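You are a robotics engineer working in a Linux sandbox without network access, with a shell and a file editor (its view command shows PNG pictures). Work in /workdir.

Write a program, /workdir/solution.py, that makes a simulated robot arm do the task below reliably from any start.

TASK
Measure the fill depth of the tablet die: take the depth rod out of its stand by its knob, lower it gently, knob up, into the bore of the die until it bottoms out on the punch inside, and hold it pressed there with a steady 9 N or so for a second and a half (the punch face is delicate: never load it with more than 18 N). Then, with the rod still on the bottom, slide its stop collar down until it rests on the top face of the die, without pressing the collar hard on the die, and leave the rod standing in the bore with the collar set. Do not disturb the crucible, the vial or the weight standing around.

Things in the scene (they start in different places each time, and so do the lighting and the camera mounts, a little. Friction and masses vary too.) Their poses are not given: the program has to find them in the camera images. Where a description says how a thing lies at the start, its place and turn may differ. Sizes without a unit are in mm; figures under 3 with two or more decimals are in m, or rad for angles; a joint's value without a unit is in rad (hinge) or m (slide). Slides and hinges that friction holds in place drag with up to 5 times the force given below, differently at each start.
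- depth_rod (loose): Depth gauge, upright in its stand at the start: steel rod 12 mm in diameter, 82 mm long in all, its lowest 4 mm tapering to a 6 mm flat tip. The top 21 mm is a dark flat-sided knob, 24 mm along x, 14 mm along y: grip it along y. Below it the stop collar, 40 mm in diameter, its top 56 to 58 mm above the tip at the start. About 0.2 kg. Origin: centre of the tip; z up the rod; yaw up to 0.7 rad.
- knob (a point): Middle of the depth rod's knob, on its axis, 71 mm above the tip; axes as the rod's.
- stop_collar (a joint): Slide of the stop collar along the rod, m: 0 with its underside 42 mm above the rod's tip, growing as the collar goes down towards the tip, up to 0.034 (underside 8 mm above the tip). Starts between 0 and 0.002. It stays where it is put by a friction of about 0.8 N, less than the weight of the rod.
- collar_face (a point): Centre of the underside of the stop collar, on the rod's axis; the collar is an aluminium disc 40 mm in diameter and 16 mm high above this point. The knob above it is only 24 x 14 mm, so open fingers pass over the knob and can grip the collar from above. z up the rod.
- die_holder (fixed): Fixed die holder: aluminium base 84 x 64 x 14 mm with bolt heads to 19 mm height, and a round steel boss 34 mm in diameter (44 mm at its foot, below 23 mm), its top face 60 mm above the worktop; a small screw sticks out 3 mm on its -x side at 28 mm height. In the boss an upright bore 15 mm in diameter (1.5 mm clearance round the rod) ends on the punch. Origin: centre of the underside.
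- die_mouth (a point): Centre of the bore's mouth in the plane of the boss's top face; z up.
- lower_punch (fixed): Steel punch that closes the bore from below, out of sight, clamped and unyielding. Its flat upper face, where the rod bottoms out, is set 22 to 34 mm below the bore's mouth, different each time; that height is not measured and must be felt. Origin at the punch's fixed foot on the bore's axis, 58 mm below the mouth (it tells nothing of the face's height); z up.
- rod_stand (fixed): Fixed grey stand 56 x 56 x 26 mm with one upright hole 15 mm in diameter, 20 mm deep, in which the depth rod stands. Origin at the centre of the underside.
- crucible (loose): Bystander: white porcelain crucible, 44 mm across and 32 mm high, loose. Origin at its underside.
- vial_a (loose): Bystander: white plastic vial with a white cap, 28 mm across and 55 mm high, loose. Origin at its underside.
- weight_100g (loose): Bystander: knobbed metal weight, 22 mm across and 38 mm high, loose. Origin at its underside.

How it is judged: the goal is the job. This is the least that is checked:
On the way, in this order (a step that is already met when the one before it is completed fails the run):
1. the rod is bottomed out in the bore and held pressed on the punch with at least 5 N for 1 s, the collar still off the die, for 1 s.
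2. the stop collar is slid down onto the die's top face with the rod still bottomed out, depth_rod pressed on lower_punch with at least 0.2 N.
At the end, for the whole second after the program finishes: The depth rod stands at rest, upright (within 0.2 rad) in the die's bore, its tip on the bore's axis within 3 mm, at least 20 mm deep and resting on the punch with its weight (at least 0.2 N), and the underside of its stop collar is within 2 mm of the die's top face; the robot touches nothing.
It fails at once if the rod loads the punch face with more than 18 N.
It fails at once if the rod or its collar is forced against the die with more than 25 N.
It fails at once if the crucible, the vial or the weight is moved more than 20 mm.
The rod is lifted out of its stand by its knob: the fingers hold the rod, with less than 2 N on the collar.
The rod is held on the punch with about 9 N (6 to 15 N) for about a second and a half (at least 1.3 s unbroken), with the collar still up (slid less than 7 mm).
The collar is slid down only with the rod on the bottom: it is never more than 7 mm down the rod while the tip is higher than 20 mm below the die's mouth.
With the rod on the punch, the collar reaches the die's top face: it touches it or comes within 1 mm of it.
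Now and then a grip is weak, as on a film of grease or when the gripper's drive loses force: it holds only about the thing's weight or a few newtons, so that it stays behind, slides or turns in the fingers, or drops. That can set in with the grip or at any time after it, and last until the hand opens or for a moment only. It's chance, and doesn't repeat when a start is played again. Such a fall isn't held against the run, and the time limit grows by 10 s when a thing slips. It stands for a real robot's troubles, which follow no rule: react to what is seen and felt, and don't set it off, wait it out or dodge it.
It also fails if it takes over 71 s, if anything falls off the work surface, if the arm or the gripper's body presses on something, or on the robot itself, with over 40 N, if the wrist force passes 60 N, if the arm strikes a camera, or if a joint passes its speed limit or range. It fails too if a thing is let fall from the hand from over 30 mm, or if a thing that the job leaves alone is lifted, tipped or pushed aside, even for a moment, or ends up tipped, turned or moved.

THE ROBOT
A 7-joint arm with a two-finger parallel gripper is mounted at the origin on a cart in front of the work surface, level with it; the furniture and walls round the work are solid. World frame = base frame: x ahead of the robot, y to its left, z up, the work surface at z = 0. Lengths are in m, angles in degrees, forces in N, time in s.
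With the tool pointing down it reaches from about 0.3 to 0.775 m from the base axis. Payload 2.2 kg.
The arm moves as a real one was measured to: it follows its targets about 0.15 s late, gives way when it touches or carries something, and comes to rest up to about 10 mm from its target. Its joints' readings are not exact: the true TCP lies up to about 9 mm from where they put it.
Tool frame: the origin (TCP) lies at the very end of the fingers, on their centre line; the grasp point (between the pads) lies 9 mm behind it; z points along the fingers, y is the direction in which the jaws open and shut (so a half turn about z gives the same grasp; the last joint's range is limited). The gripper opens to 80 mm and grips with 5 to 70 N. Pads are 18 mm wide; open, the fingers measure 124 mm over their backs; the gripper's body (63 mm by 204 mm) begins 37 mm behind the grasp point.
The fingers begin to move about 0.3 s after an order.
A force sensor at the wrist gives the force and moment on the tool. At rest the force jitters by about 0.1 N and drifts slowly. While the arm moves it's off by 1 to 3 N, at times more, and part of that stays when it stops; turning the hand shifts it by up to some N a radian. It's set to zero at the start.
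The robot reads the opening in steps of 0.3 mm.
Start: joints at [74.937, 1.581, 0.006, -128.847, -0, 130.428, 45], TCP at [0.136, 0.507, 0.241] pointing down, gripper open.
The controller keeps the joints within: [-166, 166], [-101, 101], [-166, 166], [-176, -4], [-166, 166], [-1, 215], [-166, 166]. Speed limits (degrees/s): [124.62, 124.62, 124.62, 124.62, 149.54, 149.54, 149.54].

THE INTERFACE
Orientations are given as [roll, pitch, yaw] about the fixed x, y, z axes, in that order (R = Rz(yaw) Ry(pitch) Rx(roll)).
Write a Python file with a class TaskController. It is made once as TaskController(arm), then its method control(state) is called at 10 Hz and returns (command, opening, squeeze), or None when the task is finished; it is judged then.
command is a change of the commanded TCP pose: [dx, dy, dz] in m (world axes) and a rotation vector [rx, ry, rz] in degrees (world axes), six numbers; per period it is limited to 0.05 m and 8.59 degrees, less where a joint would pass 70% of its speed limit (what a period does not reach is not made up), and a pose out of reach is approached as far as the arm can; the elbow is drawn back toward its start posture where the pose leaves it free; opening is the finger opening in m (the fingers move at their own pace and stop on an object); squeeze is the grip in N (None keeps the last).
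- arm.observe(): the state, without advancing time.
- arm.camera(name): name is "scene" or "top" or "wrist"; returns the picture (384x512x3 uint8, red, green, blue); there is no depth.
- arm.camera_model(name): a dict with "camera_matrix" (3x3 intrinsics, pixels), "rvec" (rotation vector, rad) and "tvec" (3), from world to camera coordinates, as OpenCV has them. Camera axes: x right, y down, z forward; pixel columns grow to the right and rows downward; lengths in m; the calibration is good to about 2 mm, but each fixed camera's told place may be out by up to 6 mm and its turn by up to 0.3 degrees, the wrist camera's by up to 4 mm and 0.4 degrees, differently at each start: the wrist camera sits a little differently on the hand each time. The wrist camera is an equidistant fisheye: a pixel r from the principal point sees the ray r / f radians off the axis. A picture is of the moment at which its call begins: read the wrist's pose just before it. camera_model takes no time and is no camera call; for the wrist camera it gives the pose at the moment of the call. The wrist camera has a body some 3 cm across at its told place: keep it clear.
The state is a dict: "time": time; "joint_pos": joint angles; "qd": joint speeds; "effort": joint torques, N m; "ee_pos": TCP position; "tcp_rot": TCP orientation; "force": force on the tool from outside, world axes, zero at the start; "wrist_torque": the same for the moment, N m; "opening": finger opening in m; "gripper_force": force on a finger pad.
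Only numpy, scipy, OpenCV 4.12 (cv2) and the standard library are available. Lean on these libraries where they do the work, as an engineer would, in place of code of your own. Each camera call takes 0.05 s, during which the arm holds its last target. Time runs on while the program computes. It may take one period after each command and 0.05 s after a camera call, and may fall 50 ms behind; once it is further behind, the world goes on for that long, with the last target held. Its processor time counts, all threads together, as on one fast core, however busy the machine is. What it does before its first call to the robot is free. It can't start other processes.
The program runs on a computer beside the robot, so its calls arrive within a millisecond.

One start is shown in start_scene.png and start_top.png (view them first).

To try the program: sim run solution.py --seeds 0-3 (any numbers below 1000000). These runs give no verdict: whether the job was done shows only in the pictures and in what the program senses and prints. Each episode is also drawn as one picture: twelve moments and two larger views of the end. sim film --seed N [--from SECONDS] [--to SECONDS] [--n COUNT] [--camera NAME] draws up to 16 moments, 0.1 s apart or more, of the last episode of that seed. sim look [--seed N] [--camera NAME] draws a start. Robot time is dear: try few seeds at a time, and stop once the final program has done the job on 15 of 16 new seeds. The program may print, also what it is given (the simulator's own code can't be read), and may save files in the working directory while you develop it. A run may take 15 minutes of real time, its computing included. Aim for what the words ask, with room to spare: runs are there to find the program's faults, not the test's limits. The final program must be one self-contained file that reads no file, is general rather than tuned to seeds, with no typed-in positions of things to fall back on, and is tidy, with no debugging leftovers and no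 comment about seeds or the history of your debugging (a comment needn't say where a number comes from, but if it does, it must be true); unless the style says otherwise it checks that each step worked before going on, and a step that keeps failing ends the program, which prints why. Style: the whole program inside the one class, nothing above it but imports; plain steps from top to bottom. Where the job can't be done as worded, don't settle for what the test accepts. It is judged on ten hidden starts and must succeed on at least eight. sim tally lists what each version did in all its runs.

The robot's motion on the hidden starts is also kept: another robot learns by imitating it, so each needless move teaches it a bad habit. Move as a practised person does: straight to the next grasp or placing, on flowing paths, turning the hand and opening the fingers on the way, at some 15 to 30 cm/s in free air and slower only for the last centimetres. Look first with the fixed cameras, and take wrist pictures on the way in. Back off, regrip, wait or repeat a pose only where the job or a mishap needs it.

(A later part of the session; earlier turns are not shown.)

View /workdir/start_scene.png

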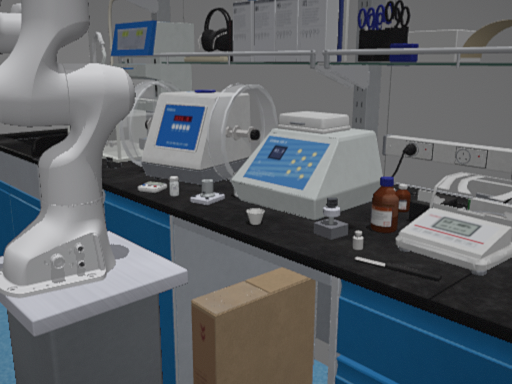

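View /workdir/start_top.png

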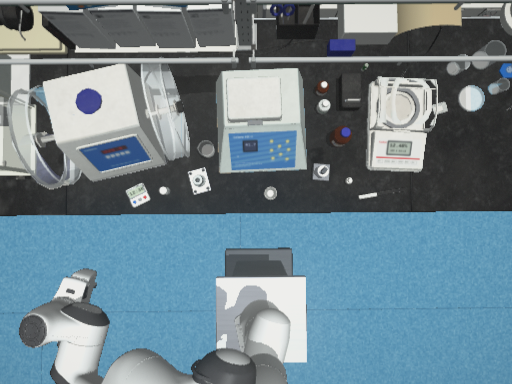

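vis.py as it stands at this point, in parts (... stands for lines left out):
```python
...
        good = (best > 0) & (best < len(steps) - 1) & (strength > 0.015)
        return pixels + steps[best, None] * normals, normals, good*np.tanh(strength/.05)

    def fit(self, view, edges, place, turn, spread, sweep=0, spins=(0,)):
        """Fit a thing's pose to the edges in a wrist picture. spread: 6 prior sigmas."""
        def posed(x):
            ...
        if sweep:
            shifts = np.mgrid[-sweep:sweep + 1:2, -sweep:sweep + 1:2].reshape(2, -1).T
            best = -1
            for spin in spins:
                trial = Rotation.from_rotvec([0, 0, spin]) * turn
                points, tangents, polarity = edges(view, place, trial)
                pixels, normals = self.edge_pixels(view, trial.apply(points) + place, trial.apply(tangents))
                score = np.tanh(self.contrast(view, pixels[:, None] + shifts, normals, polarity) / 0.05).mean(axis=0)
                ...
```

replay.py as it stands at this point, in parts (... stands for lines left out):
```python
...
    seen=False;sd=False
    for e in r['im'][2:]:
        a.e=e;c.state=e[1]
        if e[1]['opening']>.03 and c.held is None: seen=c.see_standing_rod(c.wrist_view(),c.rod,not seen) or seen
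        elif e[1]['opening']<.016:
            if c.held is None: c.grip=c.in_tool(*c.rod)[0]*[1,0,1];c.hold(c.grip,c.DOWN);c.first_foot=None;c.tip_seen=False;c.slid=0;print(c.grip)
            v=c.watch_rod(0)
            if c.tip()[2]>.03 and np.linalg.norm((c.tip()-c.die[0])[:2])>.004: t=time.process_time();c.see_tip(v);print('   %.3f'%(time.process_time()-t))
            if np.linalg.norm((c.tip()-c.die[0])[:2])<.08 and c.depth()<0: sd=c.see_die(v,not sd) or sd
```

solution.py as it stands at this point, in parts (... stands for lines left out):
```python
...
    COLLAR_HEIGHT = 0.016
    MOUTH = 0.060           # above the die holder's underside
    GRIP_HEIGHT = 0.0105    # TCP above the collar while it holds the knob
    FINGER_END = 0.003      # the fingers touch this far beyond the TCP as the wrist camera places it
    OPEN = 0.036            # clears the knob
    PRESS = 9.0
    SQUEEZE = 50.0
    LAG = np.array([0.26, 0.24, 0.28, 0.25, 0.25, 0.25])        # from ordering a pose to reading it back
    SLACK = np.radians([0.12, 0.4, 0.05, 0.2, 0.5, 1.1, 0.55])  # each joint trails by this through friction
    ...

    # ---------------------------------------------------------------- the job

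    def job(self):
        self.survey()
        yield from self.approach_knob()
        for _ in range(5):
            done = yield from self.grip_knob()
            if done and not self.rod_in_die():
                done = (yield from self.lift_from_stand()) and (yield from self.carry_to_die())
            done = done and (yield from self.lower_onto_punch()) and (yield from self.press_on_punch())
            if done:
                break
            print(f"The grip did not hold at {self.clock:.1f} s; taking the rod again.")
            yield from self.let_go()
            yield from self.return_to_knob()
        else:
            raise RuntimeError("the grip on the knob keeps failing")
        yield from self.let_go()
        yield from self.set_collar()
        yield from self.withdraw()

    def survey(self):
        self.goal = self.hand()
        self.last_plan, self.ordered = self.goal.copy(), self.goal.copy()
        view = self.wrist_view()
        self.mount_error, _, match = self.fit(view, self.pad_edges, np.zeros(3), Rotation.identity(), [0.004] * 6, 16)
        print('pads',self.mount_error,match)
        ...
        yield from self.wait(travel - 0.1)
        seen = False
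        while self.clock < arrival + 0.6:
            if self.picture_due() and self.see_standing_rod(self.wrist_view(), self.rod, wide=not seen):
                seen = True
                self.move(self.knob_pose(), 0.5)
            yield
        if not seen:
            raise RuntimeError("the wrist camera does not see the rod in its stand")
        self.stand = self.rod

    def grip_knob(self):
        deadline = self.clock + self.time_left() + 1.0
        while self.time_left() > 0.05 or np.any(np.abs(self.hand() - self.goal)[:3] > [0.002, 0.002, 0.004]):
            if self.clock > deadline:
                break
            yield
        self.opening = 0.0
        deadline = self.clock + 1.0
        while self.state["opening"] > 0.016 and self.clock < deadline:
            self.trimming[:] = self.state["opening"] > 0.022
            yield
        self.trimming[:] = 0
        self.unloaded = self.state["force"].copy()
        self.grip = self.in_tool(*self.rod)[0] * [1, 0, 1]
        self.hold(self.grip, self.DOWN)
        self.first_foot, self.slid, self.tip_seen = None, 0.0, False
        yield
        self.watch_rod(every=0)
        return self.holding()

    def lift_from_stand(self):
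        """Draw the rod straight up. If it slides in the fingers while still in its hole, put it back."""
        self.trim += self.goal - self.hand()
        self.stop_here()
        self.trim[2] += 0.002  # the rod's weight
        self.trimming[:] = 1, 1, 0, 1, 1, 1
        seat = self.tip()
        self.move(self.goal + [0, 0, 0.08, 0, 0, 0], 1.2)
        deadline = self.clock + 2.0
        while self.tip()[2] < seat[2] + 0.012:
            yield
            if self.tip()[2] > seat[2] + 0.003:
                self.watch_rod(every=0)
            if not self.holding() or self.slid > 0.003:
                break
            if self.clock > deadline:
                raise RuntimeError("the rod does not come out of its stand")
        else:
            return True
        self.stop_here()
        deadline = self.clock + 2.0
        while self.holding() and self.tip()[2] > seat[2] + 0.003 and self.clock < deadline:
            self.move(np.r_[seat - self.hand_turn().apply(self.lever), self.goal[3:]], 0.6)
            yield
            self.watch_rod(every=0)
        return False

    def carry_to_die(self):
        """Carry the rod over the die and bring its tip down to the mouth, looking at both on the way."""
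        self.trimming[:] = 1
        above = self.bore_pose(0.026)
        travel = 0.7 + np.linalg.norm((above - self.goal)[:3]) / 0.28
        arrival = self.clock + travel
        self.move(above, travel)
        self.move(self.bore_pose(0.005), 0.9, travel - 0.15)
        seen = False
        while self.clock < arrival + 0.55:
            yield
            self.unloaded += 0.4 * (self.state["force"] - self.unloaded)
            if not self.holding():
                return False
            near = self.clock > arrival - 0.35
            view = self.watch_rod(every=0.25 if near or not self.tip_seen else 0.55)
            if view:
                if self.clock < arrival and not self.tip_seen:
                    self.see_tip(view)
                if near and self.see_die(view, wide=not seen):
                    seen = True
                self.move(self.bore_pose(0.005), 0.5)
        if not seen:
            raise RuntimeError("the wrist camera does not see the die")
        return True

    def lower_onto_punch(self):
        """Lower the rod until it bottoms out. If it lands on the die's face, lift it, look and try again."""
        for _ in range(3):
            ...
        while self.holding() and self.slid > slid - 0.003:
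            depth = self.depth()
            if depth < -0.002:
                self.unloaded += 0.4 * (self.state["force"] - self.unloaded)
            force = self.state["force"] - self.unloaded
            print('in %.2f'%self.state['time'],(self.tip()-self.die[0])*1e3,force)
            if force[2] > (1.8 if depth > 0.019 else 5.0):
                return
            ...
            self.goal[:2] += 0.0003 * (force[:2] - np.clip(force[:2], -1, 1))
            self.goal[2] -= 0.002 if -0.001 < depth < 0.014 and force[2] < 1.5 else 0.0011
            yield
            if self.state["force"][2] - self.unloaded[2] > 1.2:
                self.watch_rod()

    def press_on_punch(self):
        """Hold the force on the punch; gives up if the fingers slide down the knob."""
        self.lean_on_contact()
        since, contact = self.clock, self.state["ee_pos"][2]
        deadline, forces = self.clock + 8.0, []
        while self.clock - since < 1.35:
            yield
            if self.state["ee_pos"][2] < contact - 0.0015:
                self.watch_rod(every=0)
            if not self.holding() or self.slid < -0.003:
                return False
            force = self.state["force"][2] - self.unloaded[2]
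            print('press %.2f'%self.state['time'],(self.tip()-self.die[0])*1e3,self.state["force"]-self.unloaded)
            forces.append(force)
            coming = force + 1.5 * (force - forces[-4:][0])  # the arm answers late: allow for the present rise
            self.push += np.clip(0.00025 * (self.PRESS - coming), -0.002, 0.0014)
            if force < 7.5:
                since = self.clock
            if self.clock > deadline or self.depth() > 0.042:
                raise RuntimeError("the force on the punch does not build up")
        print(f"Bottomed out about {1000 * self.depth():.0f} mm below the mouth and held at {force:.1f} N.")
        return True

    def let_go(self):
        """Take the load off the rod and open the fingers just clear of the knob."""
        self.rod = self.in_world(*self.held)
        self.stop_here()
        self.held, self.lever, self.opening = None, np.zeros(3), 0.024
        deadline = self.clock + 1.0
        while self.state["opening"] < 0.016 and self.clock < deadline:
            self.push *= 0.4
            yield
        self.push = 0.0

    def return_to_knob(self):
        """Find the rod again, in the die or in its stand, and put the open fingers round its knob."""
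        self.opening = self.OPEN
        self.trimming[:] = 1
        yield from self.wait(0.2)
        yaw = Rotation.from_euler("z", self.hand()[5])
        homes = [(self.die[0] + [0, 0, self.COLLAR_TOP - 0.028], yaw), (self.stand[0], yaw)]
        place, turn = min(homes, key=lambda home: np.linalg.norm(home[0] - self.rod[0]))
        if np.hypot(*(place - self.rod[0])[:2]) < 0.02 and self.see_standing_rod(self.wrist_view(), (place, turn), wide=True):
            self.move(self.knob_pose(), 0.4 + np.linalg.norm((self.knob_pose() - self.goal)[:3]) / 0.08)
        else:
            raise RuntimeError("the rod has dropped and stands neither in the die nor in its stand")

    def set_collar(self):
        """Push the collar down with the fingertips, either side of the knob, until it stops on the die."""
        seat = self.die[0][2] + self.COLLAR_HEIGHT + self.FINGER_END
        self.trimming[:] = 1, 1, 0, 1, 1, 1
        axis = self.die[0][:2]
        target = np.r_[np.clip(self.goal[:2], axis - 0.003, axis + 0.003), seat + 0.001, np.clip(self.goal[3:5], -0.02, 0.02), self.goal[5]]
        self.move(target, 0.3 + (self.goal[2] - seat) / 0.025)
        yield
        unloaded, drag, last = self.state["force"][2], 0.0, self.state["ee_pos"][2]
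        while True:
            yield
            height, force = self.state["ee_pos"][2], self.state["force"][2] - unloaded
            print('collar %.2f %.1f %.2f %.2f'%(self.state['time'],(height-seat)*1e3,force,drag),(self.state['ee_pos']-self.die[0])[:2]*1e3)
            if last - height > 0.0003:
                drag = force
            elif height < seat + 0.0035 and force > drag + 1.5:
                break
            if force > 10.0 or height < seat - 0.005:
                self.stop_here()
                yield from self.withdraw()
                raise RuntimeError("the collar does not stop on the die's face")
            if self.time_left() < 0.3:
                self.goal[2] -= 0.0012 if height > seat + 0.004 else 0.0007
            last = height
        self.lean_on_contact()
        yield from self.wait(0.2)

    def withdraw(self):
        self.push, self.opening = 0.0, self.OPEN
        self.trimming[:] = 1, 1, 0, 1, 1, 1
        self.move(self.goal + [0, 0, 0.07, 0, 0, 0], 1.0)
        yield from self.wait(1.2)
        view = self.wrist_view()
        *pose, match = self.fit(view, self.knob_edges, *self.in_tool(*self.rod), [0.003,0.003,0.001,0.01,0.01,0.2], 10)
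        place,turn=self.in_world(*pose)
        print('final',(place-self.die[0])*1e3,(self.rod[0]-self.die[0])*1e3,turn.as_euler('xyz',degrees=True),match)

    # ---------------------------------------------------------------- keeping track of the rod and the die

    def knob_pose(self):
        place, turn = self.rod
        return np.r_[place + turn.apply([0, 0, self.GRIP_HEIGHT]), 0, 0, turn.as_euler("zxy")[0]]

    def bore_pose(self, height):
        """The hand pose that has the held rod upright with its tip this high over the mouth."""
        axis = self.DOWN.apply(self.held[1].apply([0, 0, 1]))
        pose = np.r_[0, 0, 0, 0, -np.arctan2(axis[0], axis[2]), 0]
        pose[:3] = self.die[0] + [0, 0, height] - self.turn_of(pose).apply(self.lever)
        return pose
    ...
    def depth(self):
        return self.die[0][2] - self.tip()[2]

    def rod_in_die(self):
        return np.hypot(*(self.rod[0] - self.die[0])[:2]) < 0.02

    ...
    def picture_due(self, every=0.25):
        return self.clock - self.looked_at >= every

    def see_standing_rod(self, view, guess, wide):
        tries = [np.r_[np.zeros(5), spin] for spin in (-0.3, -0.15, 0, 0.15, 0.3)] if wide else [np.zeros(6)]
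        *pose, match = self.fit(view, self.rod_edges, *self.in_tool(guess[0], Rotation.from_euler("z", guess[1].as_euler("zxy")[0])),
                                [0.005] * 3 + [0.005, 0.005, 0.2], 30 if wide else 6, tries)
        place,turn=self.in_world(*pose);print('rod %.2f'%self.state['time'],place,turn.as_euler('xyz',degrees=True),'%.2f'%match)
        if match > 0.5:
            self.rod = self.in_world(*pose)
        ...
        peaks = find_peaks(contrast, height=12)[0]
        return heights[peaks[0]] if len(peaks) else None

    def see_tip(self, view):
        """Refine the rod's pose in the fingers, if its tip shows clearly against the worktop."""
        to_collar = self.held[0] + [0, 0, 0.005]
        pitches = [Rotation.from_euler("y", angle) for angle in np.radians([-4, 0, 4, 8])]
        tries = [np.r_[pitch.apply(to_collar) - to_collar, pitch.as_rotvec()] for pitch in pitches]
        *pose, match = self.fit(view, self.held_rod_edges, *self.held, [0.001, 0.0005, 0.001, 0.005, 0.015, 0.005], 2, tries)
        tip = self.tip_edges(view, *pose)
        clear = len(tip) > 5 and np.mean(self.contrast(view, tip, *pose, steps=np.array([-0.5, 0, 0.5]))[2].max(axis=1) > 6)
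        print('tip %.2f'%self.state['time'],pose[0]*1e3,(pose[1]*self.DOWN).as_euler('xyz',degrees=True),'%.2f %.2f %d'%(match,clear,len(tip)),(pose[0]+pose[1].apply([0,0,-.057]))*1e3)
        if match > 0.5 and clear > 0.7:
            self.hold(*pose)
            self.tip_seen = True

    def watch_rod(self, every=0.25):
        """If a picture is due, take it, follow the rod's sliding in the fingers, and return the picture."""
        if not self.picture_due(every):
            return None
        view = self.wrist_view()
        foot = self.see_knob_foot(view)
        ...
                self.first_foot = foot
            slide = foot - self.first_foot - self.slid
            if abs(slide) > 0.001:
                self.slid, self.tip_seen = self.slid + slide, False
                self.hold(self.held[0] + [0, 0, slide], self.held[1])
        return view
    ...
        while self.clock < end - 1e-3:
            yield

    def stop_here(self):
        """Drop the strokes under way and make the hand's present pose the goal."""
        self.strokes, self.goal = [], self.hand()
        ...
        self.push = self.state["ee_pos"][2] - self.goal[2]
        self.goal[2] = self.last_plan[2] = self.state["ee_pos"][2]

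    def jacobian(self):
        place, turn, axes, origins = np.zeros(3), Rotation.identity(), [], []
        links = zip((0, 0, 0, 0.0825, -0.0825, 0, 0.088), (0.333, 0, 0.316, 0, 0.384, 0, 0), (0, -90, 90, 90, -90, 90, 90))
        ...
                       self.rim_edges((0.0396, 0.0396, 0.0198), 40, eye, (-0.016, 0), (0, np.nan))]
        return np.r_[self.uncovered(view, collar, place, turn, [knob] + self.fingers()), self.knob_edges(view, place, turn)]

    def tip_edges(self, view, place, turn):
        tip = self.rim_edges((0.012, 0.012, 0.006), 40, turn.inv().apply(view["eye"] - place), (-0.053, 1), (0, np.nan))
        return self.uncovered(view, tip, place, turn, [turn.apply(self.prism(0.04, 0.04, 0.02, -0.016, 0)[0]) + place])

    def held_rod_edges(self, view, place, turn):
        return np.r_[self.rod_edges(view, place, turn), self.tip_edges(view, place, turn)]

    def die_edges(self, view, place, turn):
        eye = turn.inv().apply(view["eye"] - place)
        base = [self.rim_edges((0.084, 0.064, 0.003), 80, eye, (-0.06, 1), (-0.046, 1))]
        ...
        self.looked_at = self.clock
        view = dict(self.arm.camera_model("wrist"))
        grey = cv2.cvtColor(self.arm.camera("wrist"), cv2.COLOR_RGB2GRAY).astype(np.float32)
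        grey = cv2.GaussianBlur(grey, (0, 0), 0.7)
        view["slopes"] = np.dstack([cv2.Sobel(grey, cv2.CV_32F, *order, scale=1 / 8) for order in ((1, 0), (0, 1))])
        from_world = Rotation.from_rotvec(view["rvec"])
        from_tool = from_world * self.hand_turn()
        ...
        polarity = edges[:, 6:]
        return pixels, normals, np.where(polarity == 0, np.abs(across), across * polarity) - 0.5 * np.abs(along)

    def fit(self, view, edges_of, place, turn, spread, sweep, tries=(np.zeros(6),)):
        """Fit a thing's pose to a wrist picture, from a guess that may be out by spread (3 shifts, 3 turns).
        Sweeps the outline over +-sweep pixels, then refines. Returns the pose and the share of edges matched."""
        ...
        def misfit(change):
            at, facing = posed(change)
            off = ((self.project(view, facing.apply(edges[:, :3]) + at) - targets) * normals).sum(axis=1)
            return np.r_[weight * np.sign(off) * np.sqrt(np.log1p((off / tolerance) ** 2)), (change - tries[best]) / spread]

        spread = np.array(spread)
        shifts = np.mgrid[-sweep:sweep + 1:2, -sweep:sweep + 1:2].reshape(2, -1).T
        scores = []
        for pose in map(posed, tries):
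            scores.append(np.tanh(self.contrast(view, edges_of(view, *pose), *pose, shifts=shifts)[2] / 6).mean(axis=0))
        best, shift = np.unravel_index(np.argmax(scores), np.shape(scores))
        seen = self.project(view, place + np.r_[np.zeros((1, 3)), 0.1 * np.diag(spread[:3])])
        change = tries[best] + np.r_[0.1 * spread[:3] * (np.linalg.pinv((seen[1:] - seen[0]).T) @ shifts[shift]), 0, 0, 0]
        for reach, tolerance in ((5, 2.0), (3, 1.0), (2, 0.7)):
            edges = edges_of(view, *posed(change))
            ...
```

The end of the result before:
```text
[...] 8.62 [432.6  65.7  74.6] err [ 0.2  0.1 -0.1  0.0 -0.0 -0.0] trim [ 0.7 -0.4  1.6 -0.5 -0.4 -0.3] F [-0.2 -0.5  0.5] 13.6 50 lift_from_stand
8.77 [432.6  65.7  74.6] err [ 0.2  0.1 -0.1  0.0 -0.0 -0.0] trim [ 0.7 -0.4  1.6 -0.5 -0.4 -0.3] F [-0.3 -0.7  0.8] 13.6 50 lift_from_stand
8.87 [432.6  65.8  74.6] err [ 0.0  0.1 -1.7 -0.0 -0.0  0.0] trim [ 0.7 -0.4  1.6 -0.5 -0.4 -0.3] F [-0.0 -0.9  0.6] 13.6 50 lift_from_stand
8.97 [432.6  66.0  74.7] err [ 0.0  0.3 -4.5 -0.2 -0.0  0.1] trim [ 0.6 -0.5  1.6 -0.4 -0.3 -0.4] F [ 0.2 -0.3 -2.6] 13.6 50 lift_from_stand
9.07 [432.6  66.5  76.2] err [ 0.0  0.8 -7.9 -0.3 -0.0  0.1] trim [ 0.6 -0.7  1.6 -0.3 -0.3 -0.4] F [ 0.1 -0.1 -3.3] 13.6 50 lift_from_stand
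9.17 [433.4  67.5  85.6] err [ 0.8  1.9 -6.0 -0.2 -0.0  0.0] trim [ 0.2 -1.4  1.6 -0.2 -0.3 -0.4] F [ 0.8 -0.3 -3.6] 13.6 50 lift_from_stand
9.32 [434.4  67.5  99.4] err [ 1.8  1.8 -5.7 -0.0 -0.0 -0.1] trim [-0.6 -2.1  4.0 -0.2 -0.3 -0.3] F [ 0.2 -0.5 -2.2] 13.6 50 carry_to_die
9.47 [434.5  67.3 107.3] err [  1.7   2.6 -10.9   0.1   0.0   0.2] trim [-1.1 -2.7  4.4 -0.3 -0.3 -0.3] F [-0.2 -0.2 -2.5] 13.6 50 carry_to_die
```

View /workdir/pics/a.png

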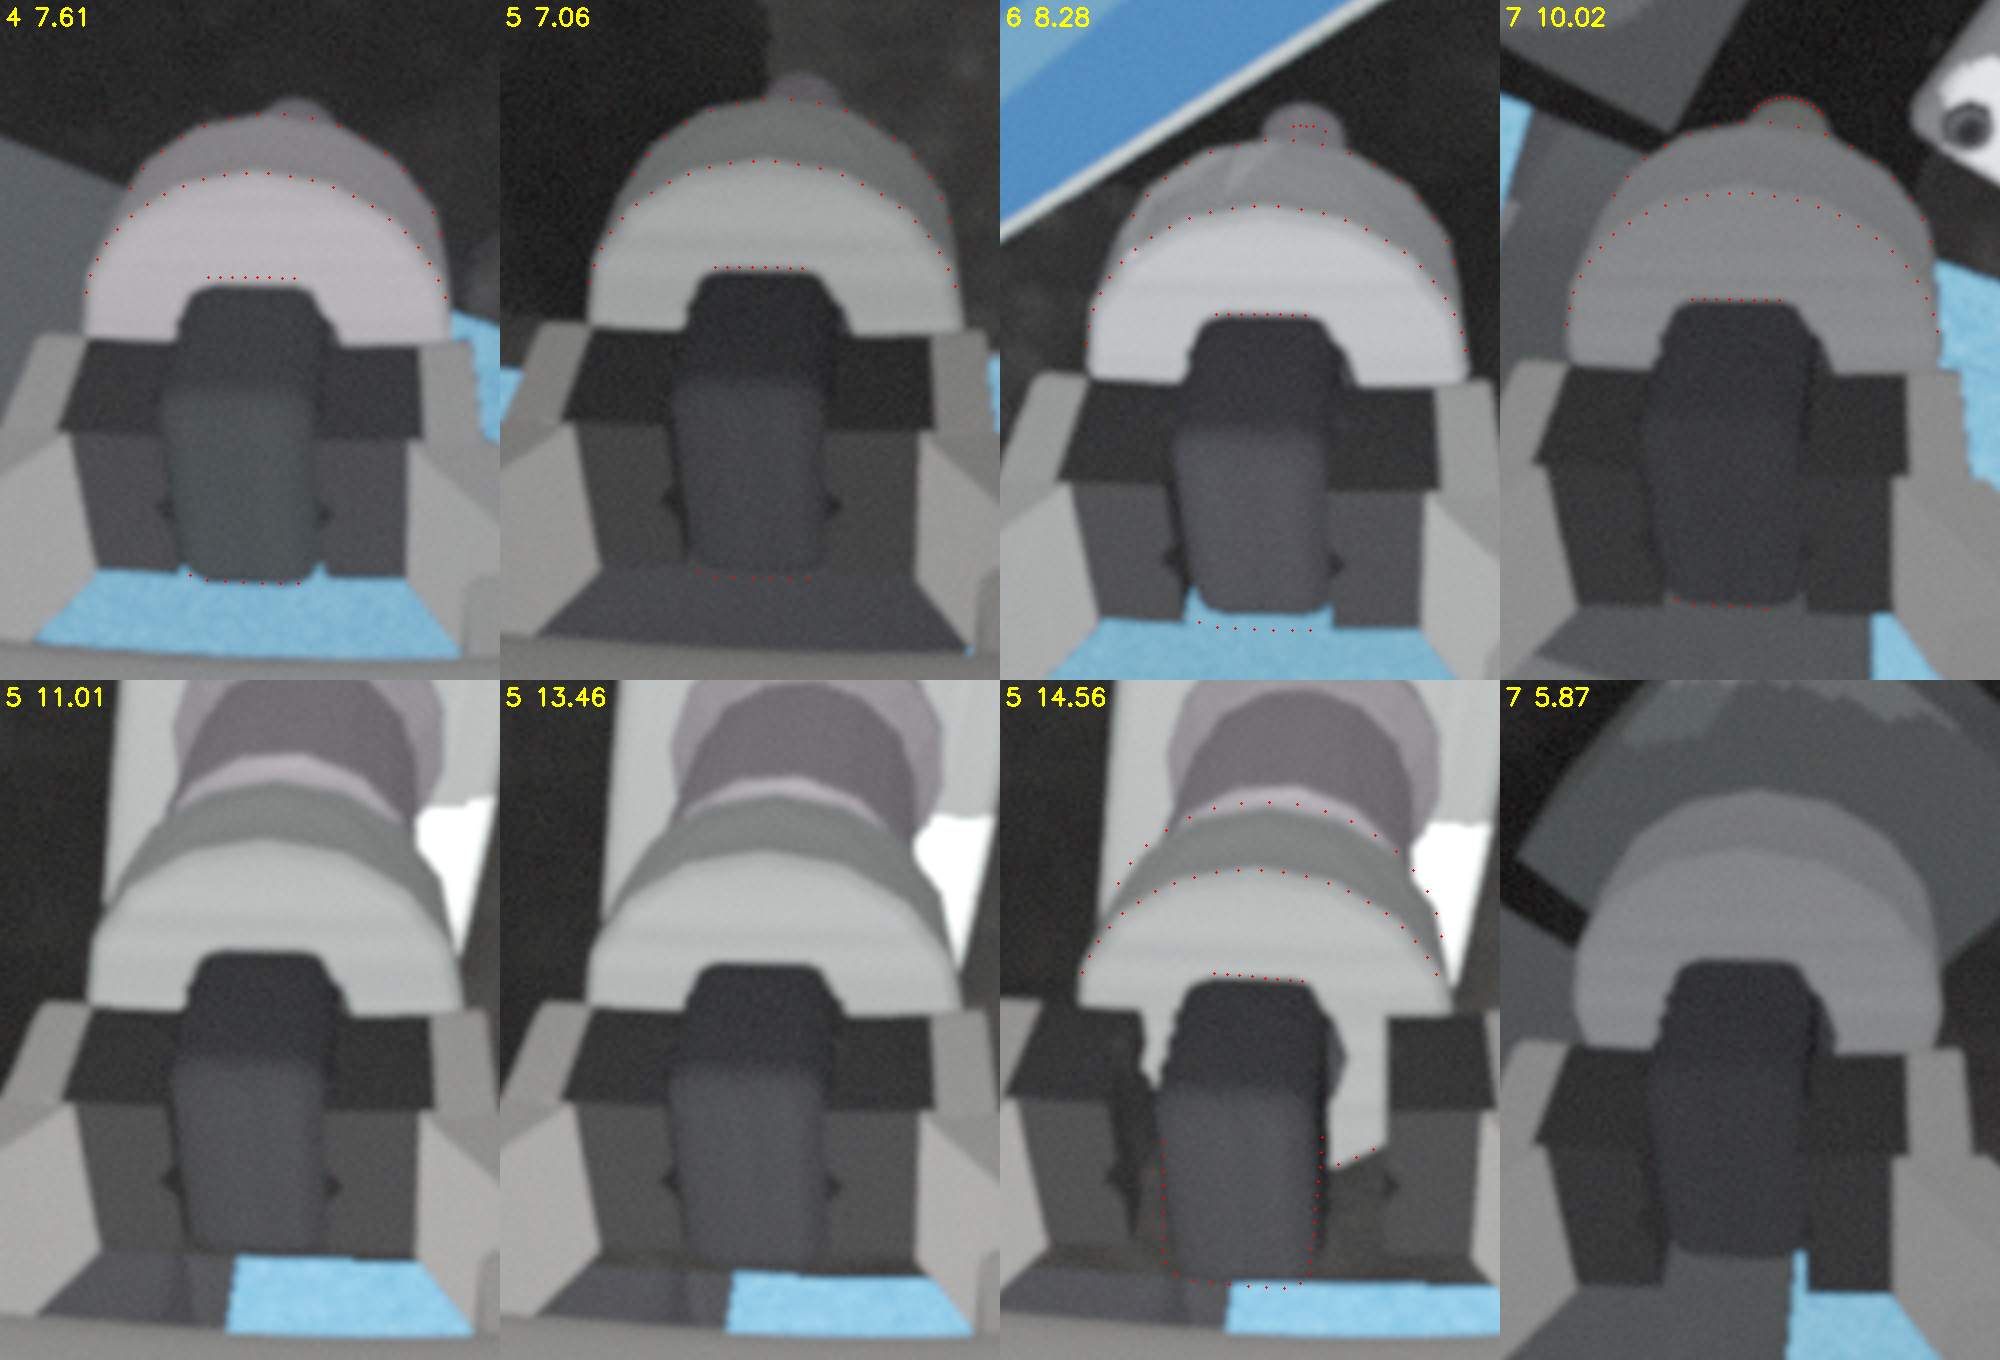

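```bash
cd /workdir; python3 - <<'E'
s=open('solution.py').read()
def rep(a,b,n=1):
    global s
    assert s.count(a)>=1,a
    s=s.replace(a,b)
def between(a,b,new):
    global s
    i=s.index(a);j=s.index(b,i);s=s[:i]+new+s[j:]
rep("FINGER_END = 0.003  ","FINGER_END = 0.002  ")
rep("    PRESS = 9.0\n","    ROD_WEIGHT = 2.0\n    STIFFNESS = 1050.0      # of the arm, pressing down, N/m\n    PRESS = 9.0\n")
between("    def job(self):","    def survey",'''    def job(self):
        self.survey()
        yield from self.approach_knob()
        self.stand = self.rod[0]
        for _ in range(5):
            done = yield from self.grip_knob()
            if done and not self.rod_in_die():
                done = (yield from self.lift_from_stand()) and (yield from self.carry_to_die())
            done = done and (yield from self.lower_onto_punch()) and (yield from self.press_on_punch())
            if done:
                break
            print(f"The grip did not hold at {self.state['time']:.1f} s; taking the rod again.")
            yield from self.return_to_knob()
        else:
            raise RuntimeError("the grip on the knob keeps failing")
        yield from self.let_go(0.024)
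        seated = yield from self.set_collar()
        yield from self.withdraw()
        if not seated:
            raise RuntimeError("the collar does not stop at the height of the die's face")
        self.confirm_rod_stands()

''')
rep('''does not see the rod in its stand")
        self.stand = self.rod
''','''does not see the rod standing")
''')
between("    def grip_knob(self):","    def lower_onto_punch",'''    def grip_knob(self):
        deadline = self.clock + self.time_left() + 1.0
        while self.clock < deadline:
            off = self.hand_turn().inv().apply(self.goal[:3] - self.state["ee_pos"])
            if self.time_left() < 0.05 and np.all(np.abs(off) < [0.003, 0.002, 0.004]):
                break
            yield
        self.opening = 0.0
        deadline = self.clock + 1.0
        while self.state["opening"] > 0.016 and self.clock < deadline:
            self.unloaded = self.state["force"] - [0, 0, self.ROD_WEIGHT]
            self.trimming[:] = self.state["opening"] > 0.022
            yield
        self.trimming[:] = 0
        self.grip = self.in_tool(*self.rod)[0] * [1, 0, 1]
        self.hold(self.grip, self.DOWN)
        self.first_foot, self.slid, self.tips = None, 0.0, []
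        self.watch_rod(every=0)
        return self.holding() and self.state["opening"] < 0.016

    def lift_from_stand(self):
        """Ease the rod up in its hole and see that it comes along; if it slides in the fingers, set it back."""
        start = self.hand()
        self.trim += self.goal - start + [0, 0, self.ROD_WEIGHT / self.STIFFNESS, 0, 0, 0]
        self.strokes, self.goal, self.last_plan = [], start.copy(), start.copy()
        self.trimming[:] = 1, 1, 0, 1, 1, 1
        seat = self.tip()
        self.move(start + [0, 0, 0.022, 0, 0, 0], 0.6)
        deadline = self.clock + 2.0
        while self.state["ee_pos"][2] < start[2] + 0.005:
            if self.clock > deadline:
                raise RuntimeError("the rod does not come out of its stand")
            yield
        self.watch_rod(every=0)
        if self.holding() and self.slid < 0.0025:
            return True
        self.halt()
        deadline = self.clock + 2.0
        while self.holding() and self.tip()[2] > seat[2] + 0.0015 and self.clock < deadline:
            self.move(start + [0, 0, self.slid, 0, 0, 0], 0.4)
            yield
            self.watch_rod(every=0)
        return False

    def carry_to_die(self):
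        """Lift the rod clear, carry it over the die and bring its tip to the mouth, looking at both on the way."""
        self.trimming[:] = 1
        above = self.bore_pose(0.026)
        self.move(np.r_[self.goal[:2], above[2], self.goal[3:]], 0.75)
        travel = 0.7 + np.linalg.norm((above - self.goal)[:3]) / 0.28
        arrival = self.clock + 0.25 + travel
        self.move(above, travel, delay=0.25)
        self.move(self.bore_pose(0.005), 0.9, delay=travel + 0.1)
        seen = False
        while self.clock < arrival + 0.55:
            yield
            self.unloaded += 0.4 * (self.state["force"] - self.unloaded)
            if not self.holding():
                return False
            view = self.watch_rod(every=0.25 if self.clock > arrival - 0.35 else 0.35)
            if view:
                self.see_tip(view)
                if self.clock > arrival - 0.35 and self.see_die(view, wide=not seen):
                    seen = True
                self.move(self.bore_pose(0.005), 0.5)
        if not seen:
            raise RuntimeError("the wrist camera does not see the die")
        return True

''')
rep('''            self.stop_here()
            self.trimming[:] = 1
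''','''            self.trimming[:] = 1
''')
between("    def press_on_punch(self):","    # ---------------------------------------------------------------- keeping",'''    def press_on_punch(self):
        """Lean on the punch with a steady force; gives up if the fingers slide down the knob."""
        in_flight = max(0.0, self.sent[-4][3] - self.sent[-1][3])
        self.lean_on_contact()
        start, since, contact = self.clock, self.clock, self.state["ee_pos"][2]
        to_push = (self.PRESS - self.load()[2]) / self.STIFFNESS - in_flight
        while self.clock - since < 1.45:
            if self.clock - start < 0.25:
                self.push += to_push / 3
            elif self.clock - start > 0.65:
                self.push += 0.15 * (self.PRESS - self.load()[2]) / self.STIFFNESS
            yield
            print('press %.2f'%self.state['time'],(self.tip()-self.die[0])*1e3,self.load())
            if self.state["ee_pos"][2] < contact - 0.0015:
                self.watch_rod(every=0)
            if not self.holding() or self.slid < -0.003:
                return False
            if self.load()[2] < 7.0:
                since = self.clock
            if self.clock - start > 8.0 or self.depth() > 0.042:
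                raise RuntimeError("the force on the punch does not build up")
        print(f"Bottomed out about {1000 * self.depth():.0f} mm below the mouth and held at {self.load()[2]:.1f} N.")
        return True

    def let_go(self, opening):
        """Take the load off the rod while the fingers open."""
        self.halt()
        self.rod = self.in_world(*self.held)
        self.held, self.lever, self.opening = None, np.zeros(3), opening
        deadline = self.clock + 1.0
        while self.state["opening"] < 0.016 and self.clock < deadline:
            self.push *= 0.4
            yield
        self.push = 0.0

    def return_to_knob(self):
        """After a slip: open, find the rod in the die or in its stand, and put the fingers round its knob."""
        dropped = not self.holding()
        yield from self.let_go(self.OPEN)
        self.trimming[:] = 1
        if dropped:
            homes = self.stand, self.die[0] + [0, 0, self.COLLAR_TOP - 0.028]
            home = min(homes, key=lambda place: np.hypot(*(place - self.rod[0])[:2]))
            if np.hypot(*(home - self.rod[0])[:2]) > 0.05:
                raise RuntimeError("the rod has dropped on the worktop, and there is no way to stand it up")
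            self.rod = home, self.rod[1]
            yield from self.wait(0.2)
            if np.hypot(*(home - self.goal[:3])[:2]) > 0.008 or not self.see_standing_rod(self.wrist_view(), wide=True):
                yield from self.approach_knob()
                return
        elif not self.rod_in_die():
            self.rod = self.stand, self.rod[1]
        self.move(self.knob_pose(), 0.4 + np.linalg.norm((self.knob_pose() - self.goal)[:3]) / 0.08)

    def set_collar(self):
        """Push the collar down with the fingertips, either side of the knob, until it stops on the die."""
        axis, seat = self.die[0][:2], self.die[0][2] + self.COLLAR_HEIGHT + self.FINGER_END
        place = np.clip(self.goal[:2], axis - 0.003, axis + 0.003)
        self.trimming[:] = 1, 1, 0, 1, 1, 1
        self.move(np.r_[place, seat, np.clip(self.goal[3:5], -0.02, 0.02), self.goal[5]], 0.3 + (self.goal[2] - seat) / 0.025)
        yield
        self.unloaded, drag, last = self.state["force"].copy(), 0.0, self.state["ee_pos"][2]
        while True:
            yield
            height, force = self.state["ee_pos"][2], self.load()[2]
            print('collar %.2f %.1f %.2f %.2f'%(self.state['time'],(height-seat)*1e3,force,drag),(self.state['ee_pos']-self.die[0])[:2]*1e3)
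            if last - height > 0.0003:
                drag = force
            elif height < seat + 0.003 and force > drag + 1.5:
                break
            if force > 12.0 or height < seat - 0.005:
                return False
            if self.time_left() < 0.3:
                self.goal[2] -= 0.0012 if height > seat + 0.004 else 0.0007
            last = height
        yield from self.wait(0.1)
        return True

    def withdraw(self):
        self.lean_on_contact()
        self.push, self.opening = 0.0, self.OPEN
        self.trimming[:] = 1, 1, 0, 1, 1, 1
        self.move(self.goal + [0, 0, 0.07, 0, 0, 0], 1.0)
        yield from self.wait(1.2)

    def confirm_rod_stands(self):
        view = self.wrist_view()
        *pose, match = self.fit(view, self.knob_edges, *self.in_tool(*self.rod), [0.003, 0.003, 0.001, 0.01, 0.01, 0.2], 10)
        print('final',(self.in_world(*pose)[0]-self.die[0])*1e3,match)
        if match < 0.35 or np.hypot(*(self.in_world(*pose)[0] - self.die[0])[:2]) > 0.007:
            raise RuntimeError("the collar is down, but the knob is not seen standing over the bore")
        print("The rod stands in the bore with its collar set.")

''')
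rep("    def rod_in_die(self):",'''    def load(self):
        return self.state["force"] - self.unloaded

    def rod_in_die(self):''')
rep('force = self.state["force"] - self.unloaded\n','force = self.load()\n')
rep('self.state["force"][2] - self.unloaded[2] > 1.2','self.load()[2] > 1.2')
rep('0.4 * (self.state["force"] - self.unloaded)','0.4 * self.load()')
rep("self.wrist_view(), self.rod, wide","self.wrist_view(), wide")
between("    def see_standing_rod(","        place,turn=self.in_world(*pose);print('rod",'''    def see_standing_rod(self, view, wide):
        upright = self.in_tool(self.rod[0], Rotation.from_euler("z", self.rod[1].as_euler("zxy")[0]))
        *pose, match = self.fit(view, self.rod_edges, *upright, [0.005] * 5 + [0.2], 30 if wide else 6,
                                spins=(-0.2, -0.1, 0, 0.1, 0.2))
''')
between("    def see_tip(","    def watch_rod",'''    def see_tip(self, view):
        """Correct the rod's lean in the fingers once two pictures agree on its tip, bright on the dark worktop."""
        place, turn, match = self.fit(view, self.tip_edges, *self.held, [0.004, 0.002, 1e-4, 1e-4, 1e-4, 1e-4], 10)
        tip = place + turn.apply([0, 0, -self.COLLAR_TOP])
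        outside = self.project(view, tip + [[0.009, 0, -0.004], [0.007, 0.005, -0.004], [0.007, -0.005, -0.004]])
        inside = self.project(view, tip + [[0.005, 0, -0.004]])
        dark, bright = (cv2.remap(view["grey"], pixels[None].astype(np.float32), None, cv2.INTER_LINEAR).max() for pixels in (outside, inside))
        print('tip %.2f'%self.state['time'],tip*1e3,self.lever*1e3,'%.2f %d %d'%(match,dark,bright))
        if match < 0.9 or dark > 0.8 * bright:
            return
        if any(np.linalg.norm(tip - earlier) < 0.0007 for earlier in self.tips):
            pivot = self.grip * [1, 1, 0] - [0, 0, 0.005]
            lean = Rotation.align_vectors(tip - pivot, self.lever - pivot)[0]
            self.hold(pivot + lean.apply(self.held[0] - pivot), lean * self.held[1])
        self.tips.append(tip)

''')
rep("self.slid, self.tip_seen = self.slid + slide, False","self.slid += slide")
between("    def tip_edges(","    def die_edges",'''    def tip_edges(self, view, place, turn):
        """The front of the rod just above its taper, which shows past the collar."""
        tip = self.rim_edges((0.012, 0.012, 0.006), 48, view["eye"], (-0.053, 1), (-0.053, 1))
        return tip[tip[:, 0] > 0.0042]

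''')
rep("        grey = cv2.GaussianBlur(grey, (0, 0), 0.7)\n","        grey = view[\"grey\"] = cv2.GaussianBlur(grey, (0, 0), 0.7)\n")
rep("tries=(np.zeros(6),)):","spins=(0,)):")
rep("        for pose in map(posed, tries):\n","        for spin in spins:\n            pose = posed(np.r_[np.zeros(5), spin])\n")
rep("change = tries[best] + np.r_[0.1 * spread[:3] * (np.linalg.pinv((seen[1:] - seen[0]).T) @ shifts[shift]), 0, 0, 0]","change = np.r_[0.1 * spread[:3] * (np.linalg.pinv((seen[1:] - seen[0]).T) @ shifts[shift]), 0, 0, spins[best]]")
rep("(change - tries[best]) / spread","change / spread")
between("    def stop_here(self):","    def jacobian",'''    def halt(self):
        self.strokes, self.goal = [], self.last_plan.copy()

    def lean_on_contact(self):
        """Stop on a contact; what was ordered beyond it stays as the push."""
        self.halt()
        self.trimming[:] = 0
        self.push = self.state["ee_pos"][2] - self.goal[2]
        self.goal[2] = self.last_plan[2] = self.state["ee_pos"][2]

''')
open('solution.py','w').write(s)
E
sed -i 's/c.tip_seen=False/c.tips=[]/; s/c.wrist_view(),c.rod,/c.wrist_view(),/; s/;print(.   %.3f.%(time.process_time()-t))//; s/ and np.linalg.norm((c.tip()-c.die\[0\])\[:2\])>.004/ and c.depth()<0/' replay.py
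OMP_NUM_THREADS=1 python3 replay.py 0 1 2 3 4 5 6 7| grep -E '^(tip|rod|surv)'
```

```text
survey 0.32308199400000004 [ 0.  0. 54.]
rod 2.67 [ 0.4708 -0.0302  0.0657] [-0.3077  0.1178 49.3356] 0.77
rod 2.92 [ 0.4709 -0.0302  0.066 ] [-0.2346  0.207  47.1924] 0.79
rod 3.17 [ 0.4713 -0.0302  0.0662] [-0.0111  0.2706 47.5557] 0.75
rod 3.42 [ 0.4713 -0.03    0.0662] [-0.0071  0.2814 47.7743] 0.75
tip 6.27 [-5.5367 -3.4223 66.936 ] [-1.2913  0.     66.9384] 0.75 133 164
tip 6.52 [-1.0166 -0.3211 66.9386] [-1.2913  0.     66.9384] 1.00 37 121
tip 6.77 [-6.3441  1.2182 66.9369] [-1.2913  0.     66.9384] 0.75 140 155
tip 7.02 [-1.2258 -0.2689 66.9383] [-1.2913  0.     66.9384] 1.00 59 125
tip 7.27 [ 4.068   0.8929 66.9394] [-1.2258 -0.2689 66.9379] 0.00 231 143
tip 7.52 [-5.8794 -1.3317 66.9361] [-1.2258 -0.2689 66.9379] 0.75 145 156
tip 7.77 [-5.8273 -1.5712 66.9361] [-1.2258 -0.2689 66.9379] 0.75 143 156
tip 8.02 [-5.6858 -2.6878 66.9358] [-1.2258 -0.2689 66.9379] 0.92 134 156
tip 8.93 [-1.5334 -0.459  66.9379] [-1.2258 -0.2689 66.9379] 0.92 134 129
tip 9.18 [-5.707  -2.8291 66.9358] [-1.2258 -0.2689 66.9379] 0.75 134 156
survey 0.3228434040000001 [  0.   0. -42.]
rod 2.20 [0.4502 0.088  0.0641] [  0.1037  -0.2958 -37.8258] 0.81
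rod 2.45 [0.4502 0.0883 0.0646] [  0.2078   0.2851 -37.8852] 0.75
rod 2.70 [0.4503 0.0881 0.0652] [  0.1979   0.0731 -38.4689] 0.77
rod 2.95 [0.4503 0.0882 0.0653] [  0.3504   0.1762 -38.368 ] 0.81
rod 3.20 [0.4501 0.0886 0.0651] [  0.3853   0.3024 -37.8108] 0.78
tip 5.75 [-6.5661 -4.1389 66.4651] [-0.7694  0.     66.4684] 0.92 134 163
tip 6.00 [-6.4983 -3.966  66.4652] [-0.7694  0.     66.4684] 0.83 127 155
tip 6.25 [-0.4661  0.5988 66.4688] [-0.7694  0.     66.4684] 1.00 53 125
tip 6.50 [-0.546   0.5286 66.4685] [-0.7694  0.     66.4684] 1.00 58 127
tip 6.75 [-0.426   0.6285 66.4663] [-0.546   0.5286 66.4661] 1.00 50 126
tip 7.00 [-0.5156  0.6304 66.4647] [-0.426   0.6285 66.4649] 1.00 52 126
tip 7.25 [-0.4886  0.6955 66.4652] [-0.5156  0.6304 66.4652] 1.00 41 107
tip 7.50 [-0.5315  0.6765 66.4644] [-0.4886  0.6955 66.4645] 1.00 53 102
tip 7.75 [-6.4269 -3.5366 66.4615] [-0.5315  0.6765 66.4648] 0.75 108 128
tip 8.00 [-7.1106 -0.7861 66.4623] [-0.5315  0.6765 66.4648] 0.67 125 131
tip 8.25 [-7.0979 -1.2487 66.4622] [-0.5315  0.6765 66.4648] 0.67 125 132
tip 8.50 [-7.1715 -0.6818 66.4623] [-0.5315  0.6765 66.4648] 0.75 120 131
survey 0.3190105660000002 [ 0.  0. 42.]
rod 3.08 [ 0.4412 -0.1431  0.0667] [ 0.1619  0.055  29.8888] 0.71
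rod 3.43 [ 0.4415 -0.1432  0.0665] [-0.3799  0.1553 35.9806] 0.65
rod 3.78 [ 0.4412 -0.1426  0.0656] [-0.2414  0.1674 37.6525] 0.73
tip 6.48 [-7.1936  1.4852 66.1716] [-1.4667  0.     66.1733] 0.67 178 170
tip 6.83 [-1.4912 -0.1826 66.1731] [-1.4667  0.     66.1733] 1.00 54 131
tip 7.18 [-1.4708 -0.2034 66.1731] [-1.4667  0.     66.1733] 1.00 59 139
tip 7.53 [-1.5302 -0.2204 66.1729] [-1.4708 -0.2034 66.173 ] 1.00 64 135
tip 7.88 [-5.8882 -4.1735 66.1702] [-1.5302 -0.2204 66.1729] 0.92 151 149
tip 8.23 [-6.2703 -1.5077 66.1711] [-1.5302 -0.2204 66.1729] 0.75 225 145
tip 8.58 [-6.5741 -1.1831 66.171 ] [-1.5302 -0.2204 66.1729] 0.58 148 146
survey 0.3127546309999998 [  0.   0. -18.]
rod 2.17 [0.4822 0.1767 0.0642] [ -0.477   -0.1018 -12.5311] 0.80
rod 2.52 [0.4828 0.1771 0.0658] [  0.1347   0.2088 -10.5496] 0.75
rod 2.87 [0.4824 0.1773 0.0652] [  0.1127   0.0635 -11.2402] 0.82
tip 5.57 [-0.0666  0.6905 67.8454] [-0.0709  0.     67.8453] 1.00 101 116
tip 5.92 [ 0.2277  0.5432 67.8456] [-0.0709  0.     67.8453] 1.00 36 106
tip 6.27 [ 0.2267  0.5232 67.8456] [-0.0709  0.     67.8453] 1.00 35 111
tip 6.62 [ 0.2192  0.6231 67.843 ] [ 0.2267  0.5232 67.8428] 1.00 35 107
tip 6.97 [ 0.2396  0.5163 67.8422] [ 0.2192  0.623  67.842 ] 1.00 40 108
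tip 7.32 [-3.7777 -2.1658 67.8409] [ 0.2396  0.5163 67.8428] 0.50 115 123
tip 7.67 [-5.1839 -0.2111 67.841 ] [ 0.2396  0.5163 67.8428] 0.67 108 116
tip 8.02 [-5.2628 -0.4926 67.8409] [ 0.2396  0.5163 67.8428] 0.58 124 131
survey 0.3138652190000002 [ 0.  0. 30.]
rod 3.91 [ 0.4562 -0.258   0.0648] [-0.2478  0.216  32.7793] 0.76
rod 4.26 [ 0.4563 -0.2579  0.065 ] [-0.0804  0.2006 34.0207] 0.80
rod 4.61 [ 0.4564 -0.2578  0.0649] [-0.108   0.2245 33.6082] 0.79
tip 7.26 [-1.9444 -0.2856 66.1311] [-1.5265  0.     66.1311] 1.00 44 99
tip 7.61 [-1.9955 -0.1628 66.1312] [-1.5265  0.     66.1311] 1.00 44 98
tip 7.96 [-2.0921  0.07   66.1296] [-1.9955 -0.1628 66.1294] 0.92 159 103
tip 8.31 [-2.0374 -0.2267 66.1296] [-1.9955 -0.1628 66.1294] 1.00 51 105
tip 8.66 [-4.3701 -4.1115 66.127 ] [-2.0374 -0.2267 66.1289] 0.92 151 128
tip 9.01 [ 3.2043 -0.138  66.1302] [-2.0374 -0.2267 66.1289] 0.67 151 153
tip 9.36 [-5.0133 -1.0233 66.1278] [-2.0374 -0.2267 66.1289] 0.83 139 131
survey 0.3122071420000001 [ 0.  0. -6.]
rod 2.56 [0.4761 0.1758 0.0641] [ -0.0373   0.1333 -13.3439] 0.75
rod 2.91 [0.4762 0.176  0.0651] [  0.1631   0.1058 -12.0472] 0.72
rod 3.26 [0.4761 0.1764 0.0652] [  0.1062   0.0518 -12.8611] 0.64
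tip 6.01 [-0.1547  0.1465 67.4782] [-0.3753  0.     67.478 ] 1.00 56 84
tip 6.36 [-0.086  -0.0552 67.478 ] [-0.3753  0.     67.478 ] 1.00 43 84
tip 6.71 [ 1.923  -4.6954 67.4769] [-0.086  -0.0552 67.4774] 0.50 196 194
tip 7.06 [-0.152  -0.1614 67.4774] [-0.086  -0.0552 67.4774] 1.00 59 86
tip 7.41 [-0.269   0.0069 67.4776] [-0.152  -0.1614 67.4775] 1.00 64 89
tip 7.76 [ 2.9201  0.8807 67.4788] [-0.269   0.0069 67.4779] 0.67 250 238
tip 8.11 [-4.5223 -0.1986 67.4766] [-0.269   0.0069 67.4779] 0.67 122 107
tip 8.46 [-4.3842  0.0696 67.4767] [-0.269   0.0069 67.4779] 0.75 111 106
survey 0.3143183140000003 [  0.   0. -54.]
rod 4.03 [ 0.53   -0.2702  0.0678] [  0.2875   0.0899 -52.2121] 0.68
rod 4.38 [ 0.53   -0.2701  0.0678] [  0.2056   0.0661 -53.6756] 0.68
rod 4.73 [ 0.5302 -0.2701  0.0681] [  0.1106  -0.0463 -54.4747] 0.66
tip 7.58 [-0.0845  0.0593 67.0849] [-0.9124  0.     67.0846] 1.00 51 126
tip 7.93 [-0.5851  0.8512 67.0851] [-0.9124  0.     67.0846] 1.00 205 120
tip 8.28 [-0.0662 -0.062  67.0848] [-0.9124  0.     67.0846] 1.00 37 112
tip 8.63 [-0.02    0.0416 67.0797] [-0.0662 -0.062  67.0796] 1.00 47 115
tip 8.98 [-0.1566 -0.0663 67.0789] [-0.02    0.0416 67.0791] 1.00 47 109
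tip 9.33 [-0.3496  0.5609 67.0807] [-0.1566 -0.0663 67.0806] 1.00 146 115
tip 9.68 [-5.4039 -3.3947 67.0779] [-0.1566 -0.0663 67.0806] 0.92 118 142
tip 10.03 [-5.8485 -1.2025 67.0785] [-0.1566 -0.0663 67.0806] 0.83 164 144
tip 10.38 [-5.8918 -0.9393 67.0785] [-0.1566 -0.0663 67.0806] 0.83 154 143
survey 0.30512813499999947 [ 0.  0. 30.]
rod 2.67 [0.4339 0.0652 0.0647] [-0.171   0.0035 32.9571] 0.83
rod 3.02 [0.4337 0.0654 0.0643] [-0.2318  0.1174 32.2669] 0.78
rod 3.37 [0.4335 0.0657 0.0639] [-0.2443  0.1247 33.6434] 0.73
tip 10.02 [-0.203  -0.0701 67.602 ] [-0.7046  0.     67.6019] 1.00 28 92
tip 10.37 [-0.2952 -0.1385 67.6019] [-0.7046  0.     67.6019] 1.00 91 93
tip 10.72 [-4.5408 -2.1846 67.6001] [-0.7046  0.     67.6019] 0.75 109 120
tip 11.07 [-4.6143 -0.851  67.6005] [-0.7046  0.     67.6019] 0.83 123 117
```

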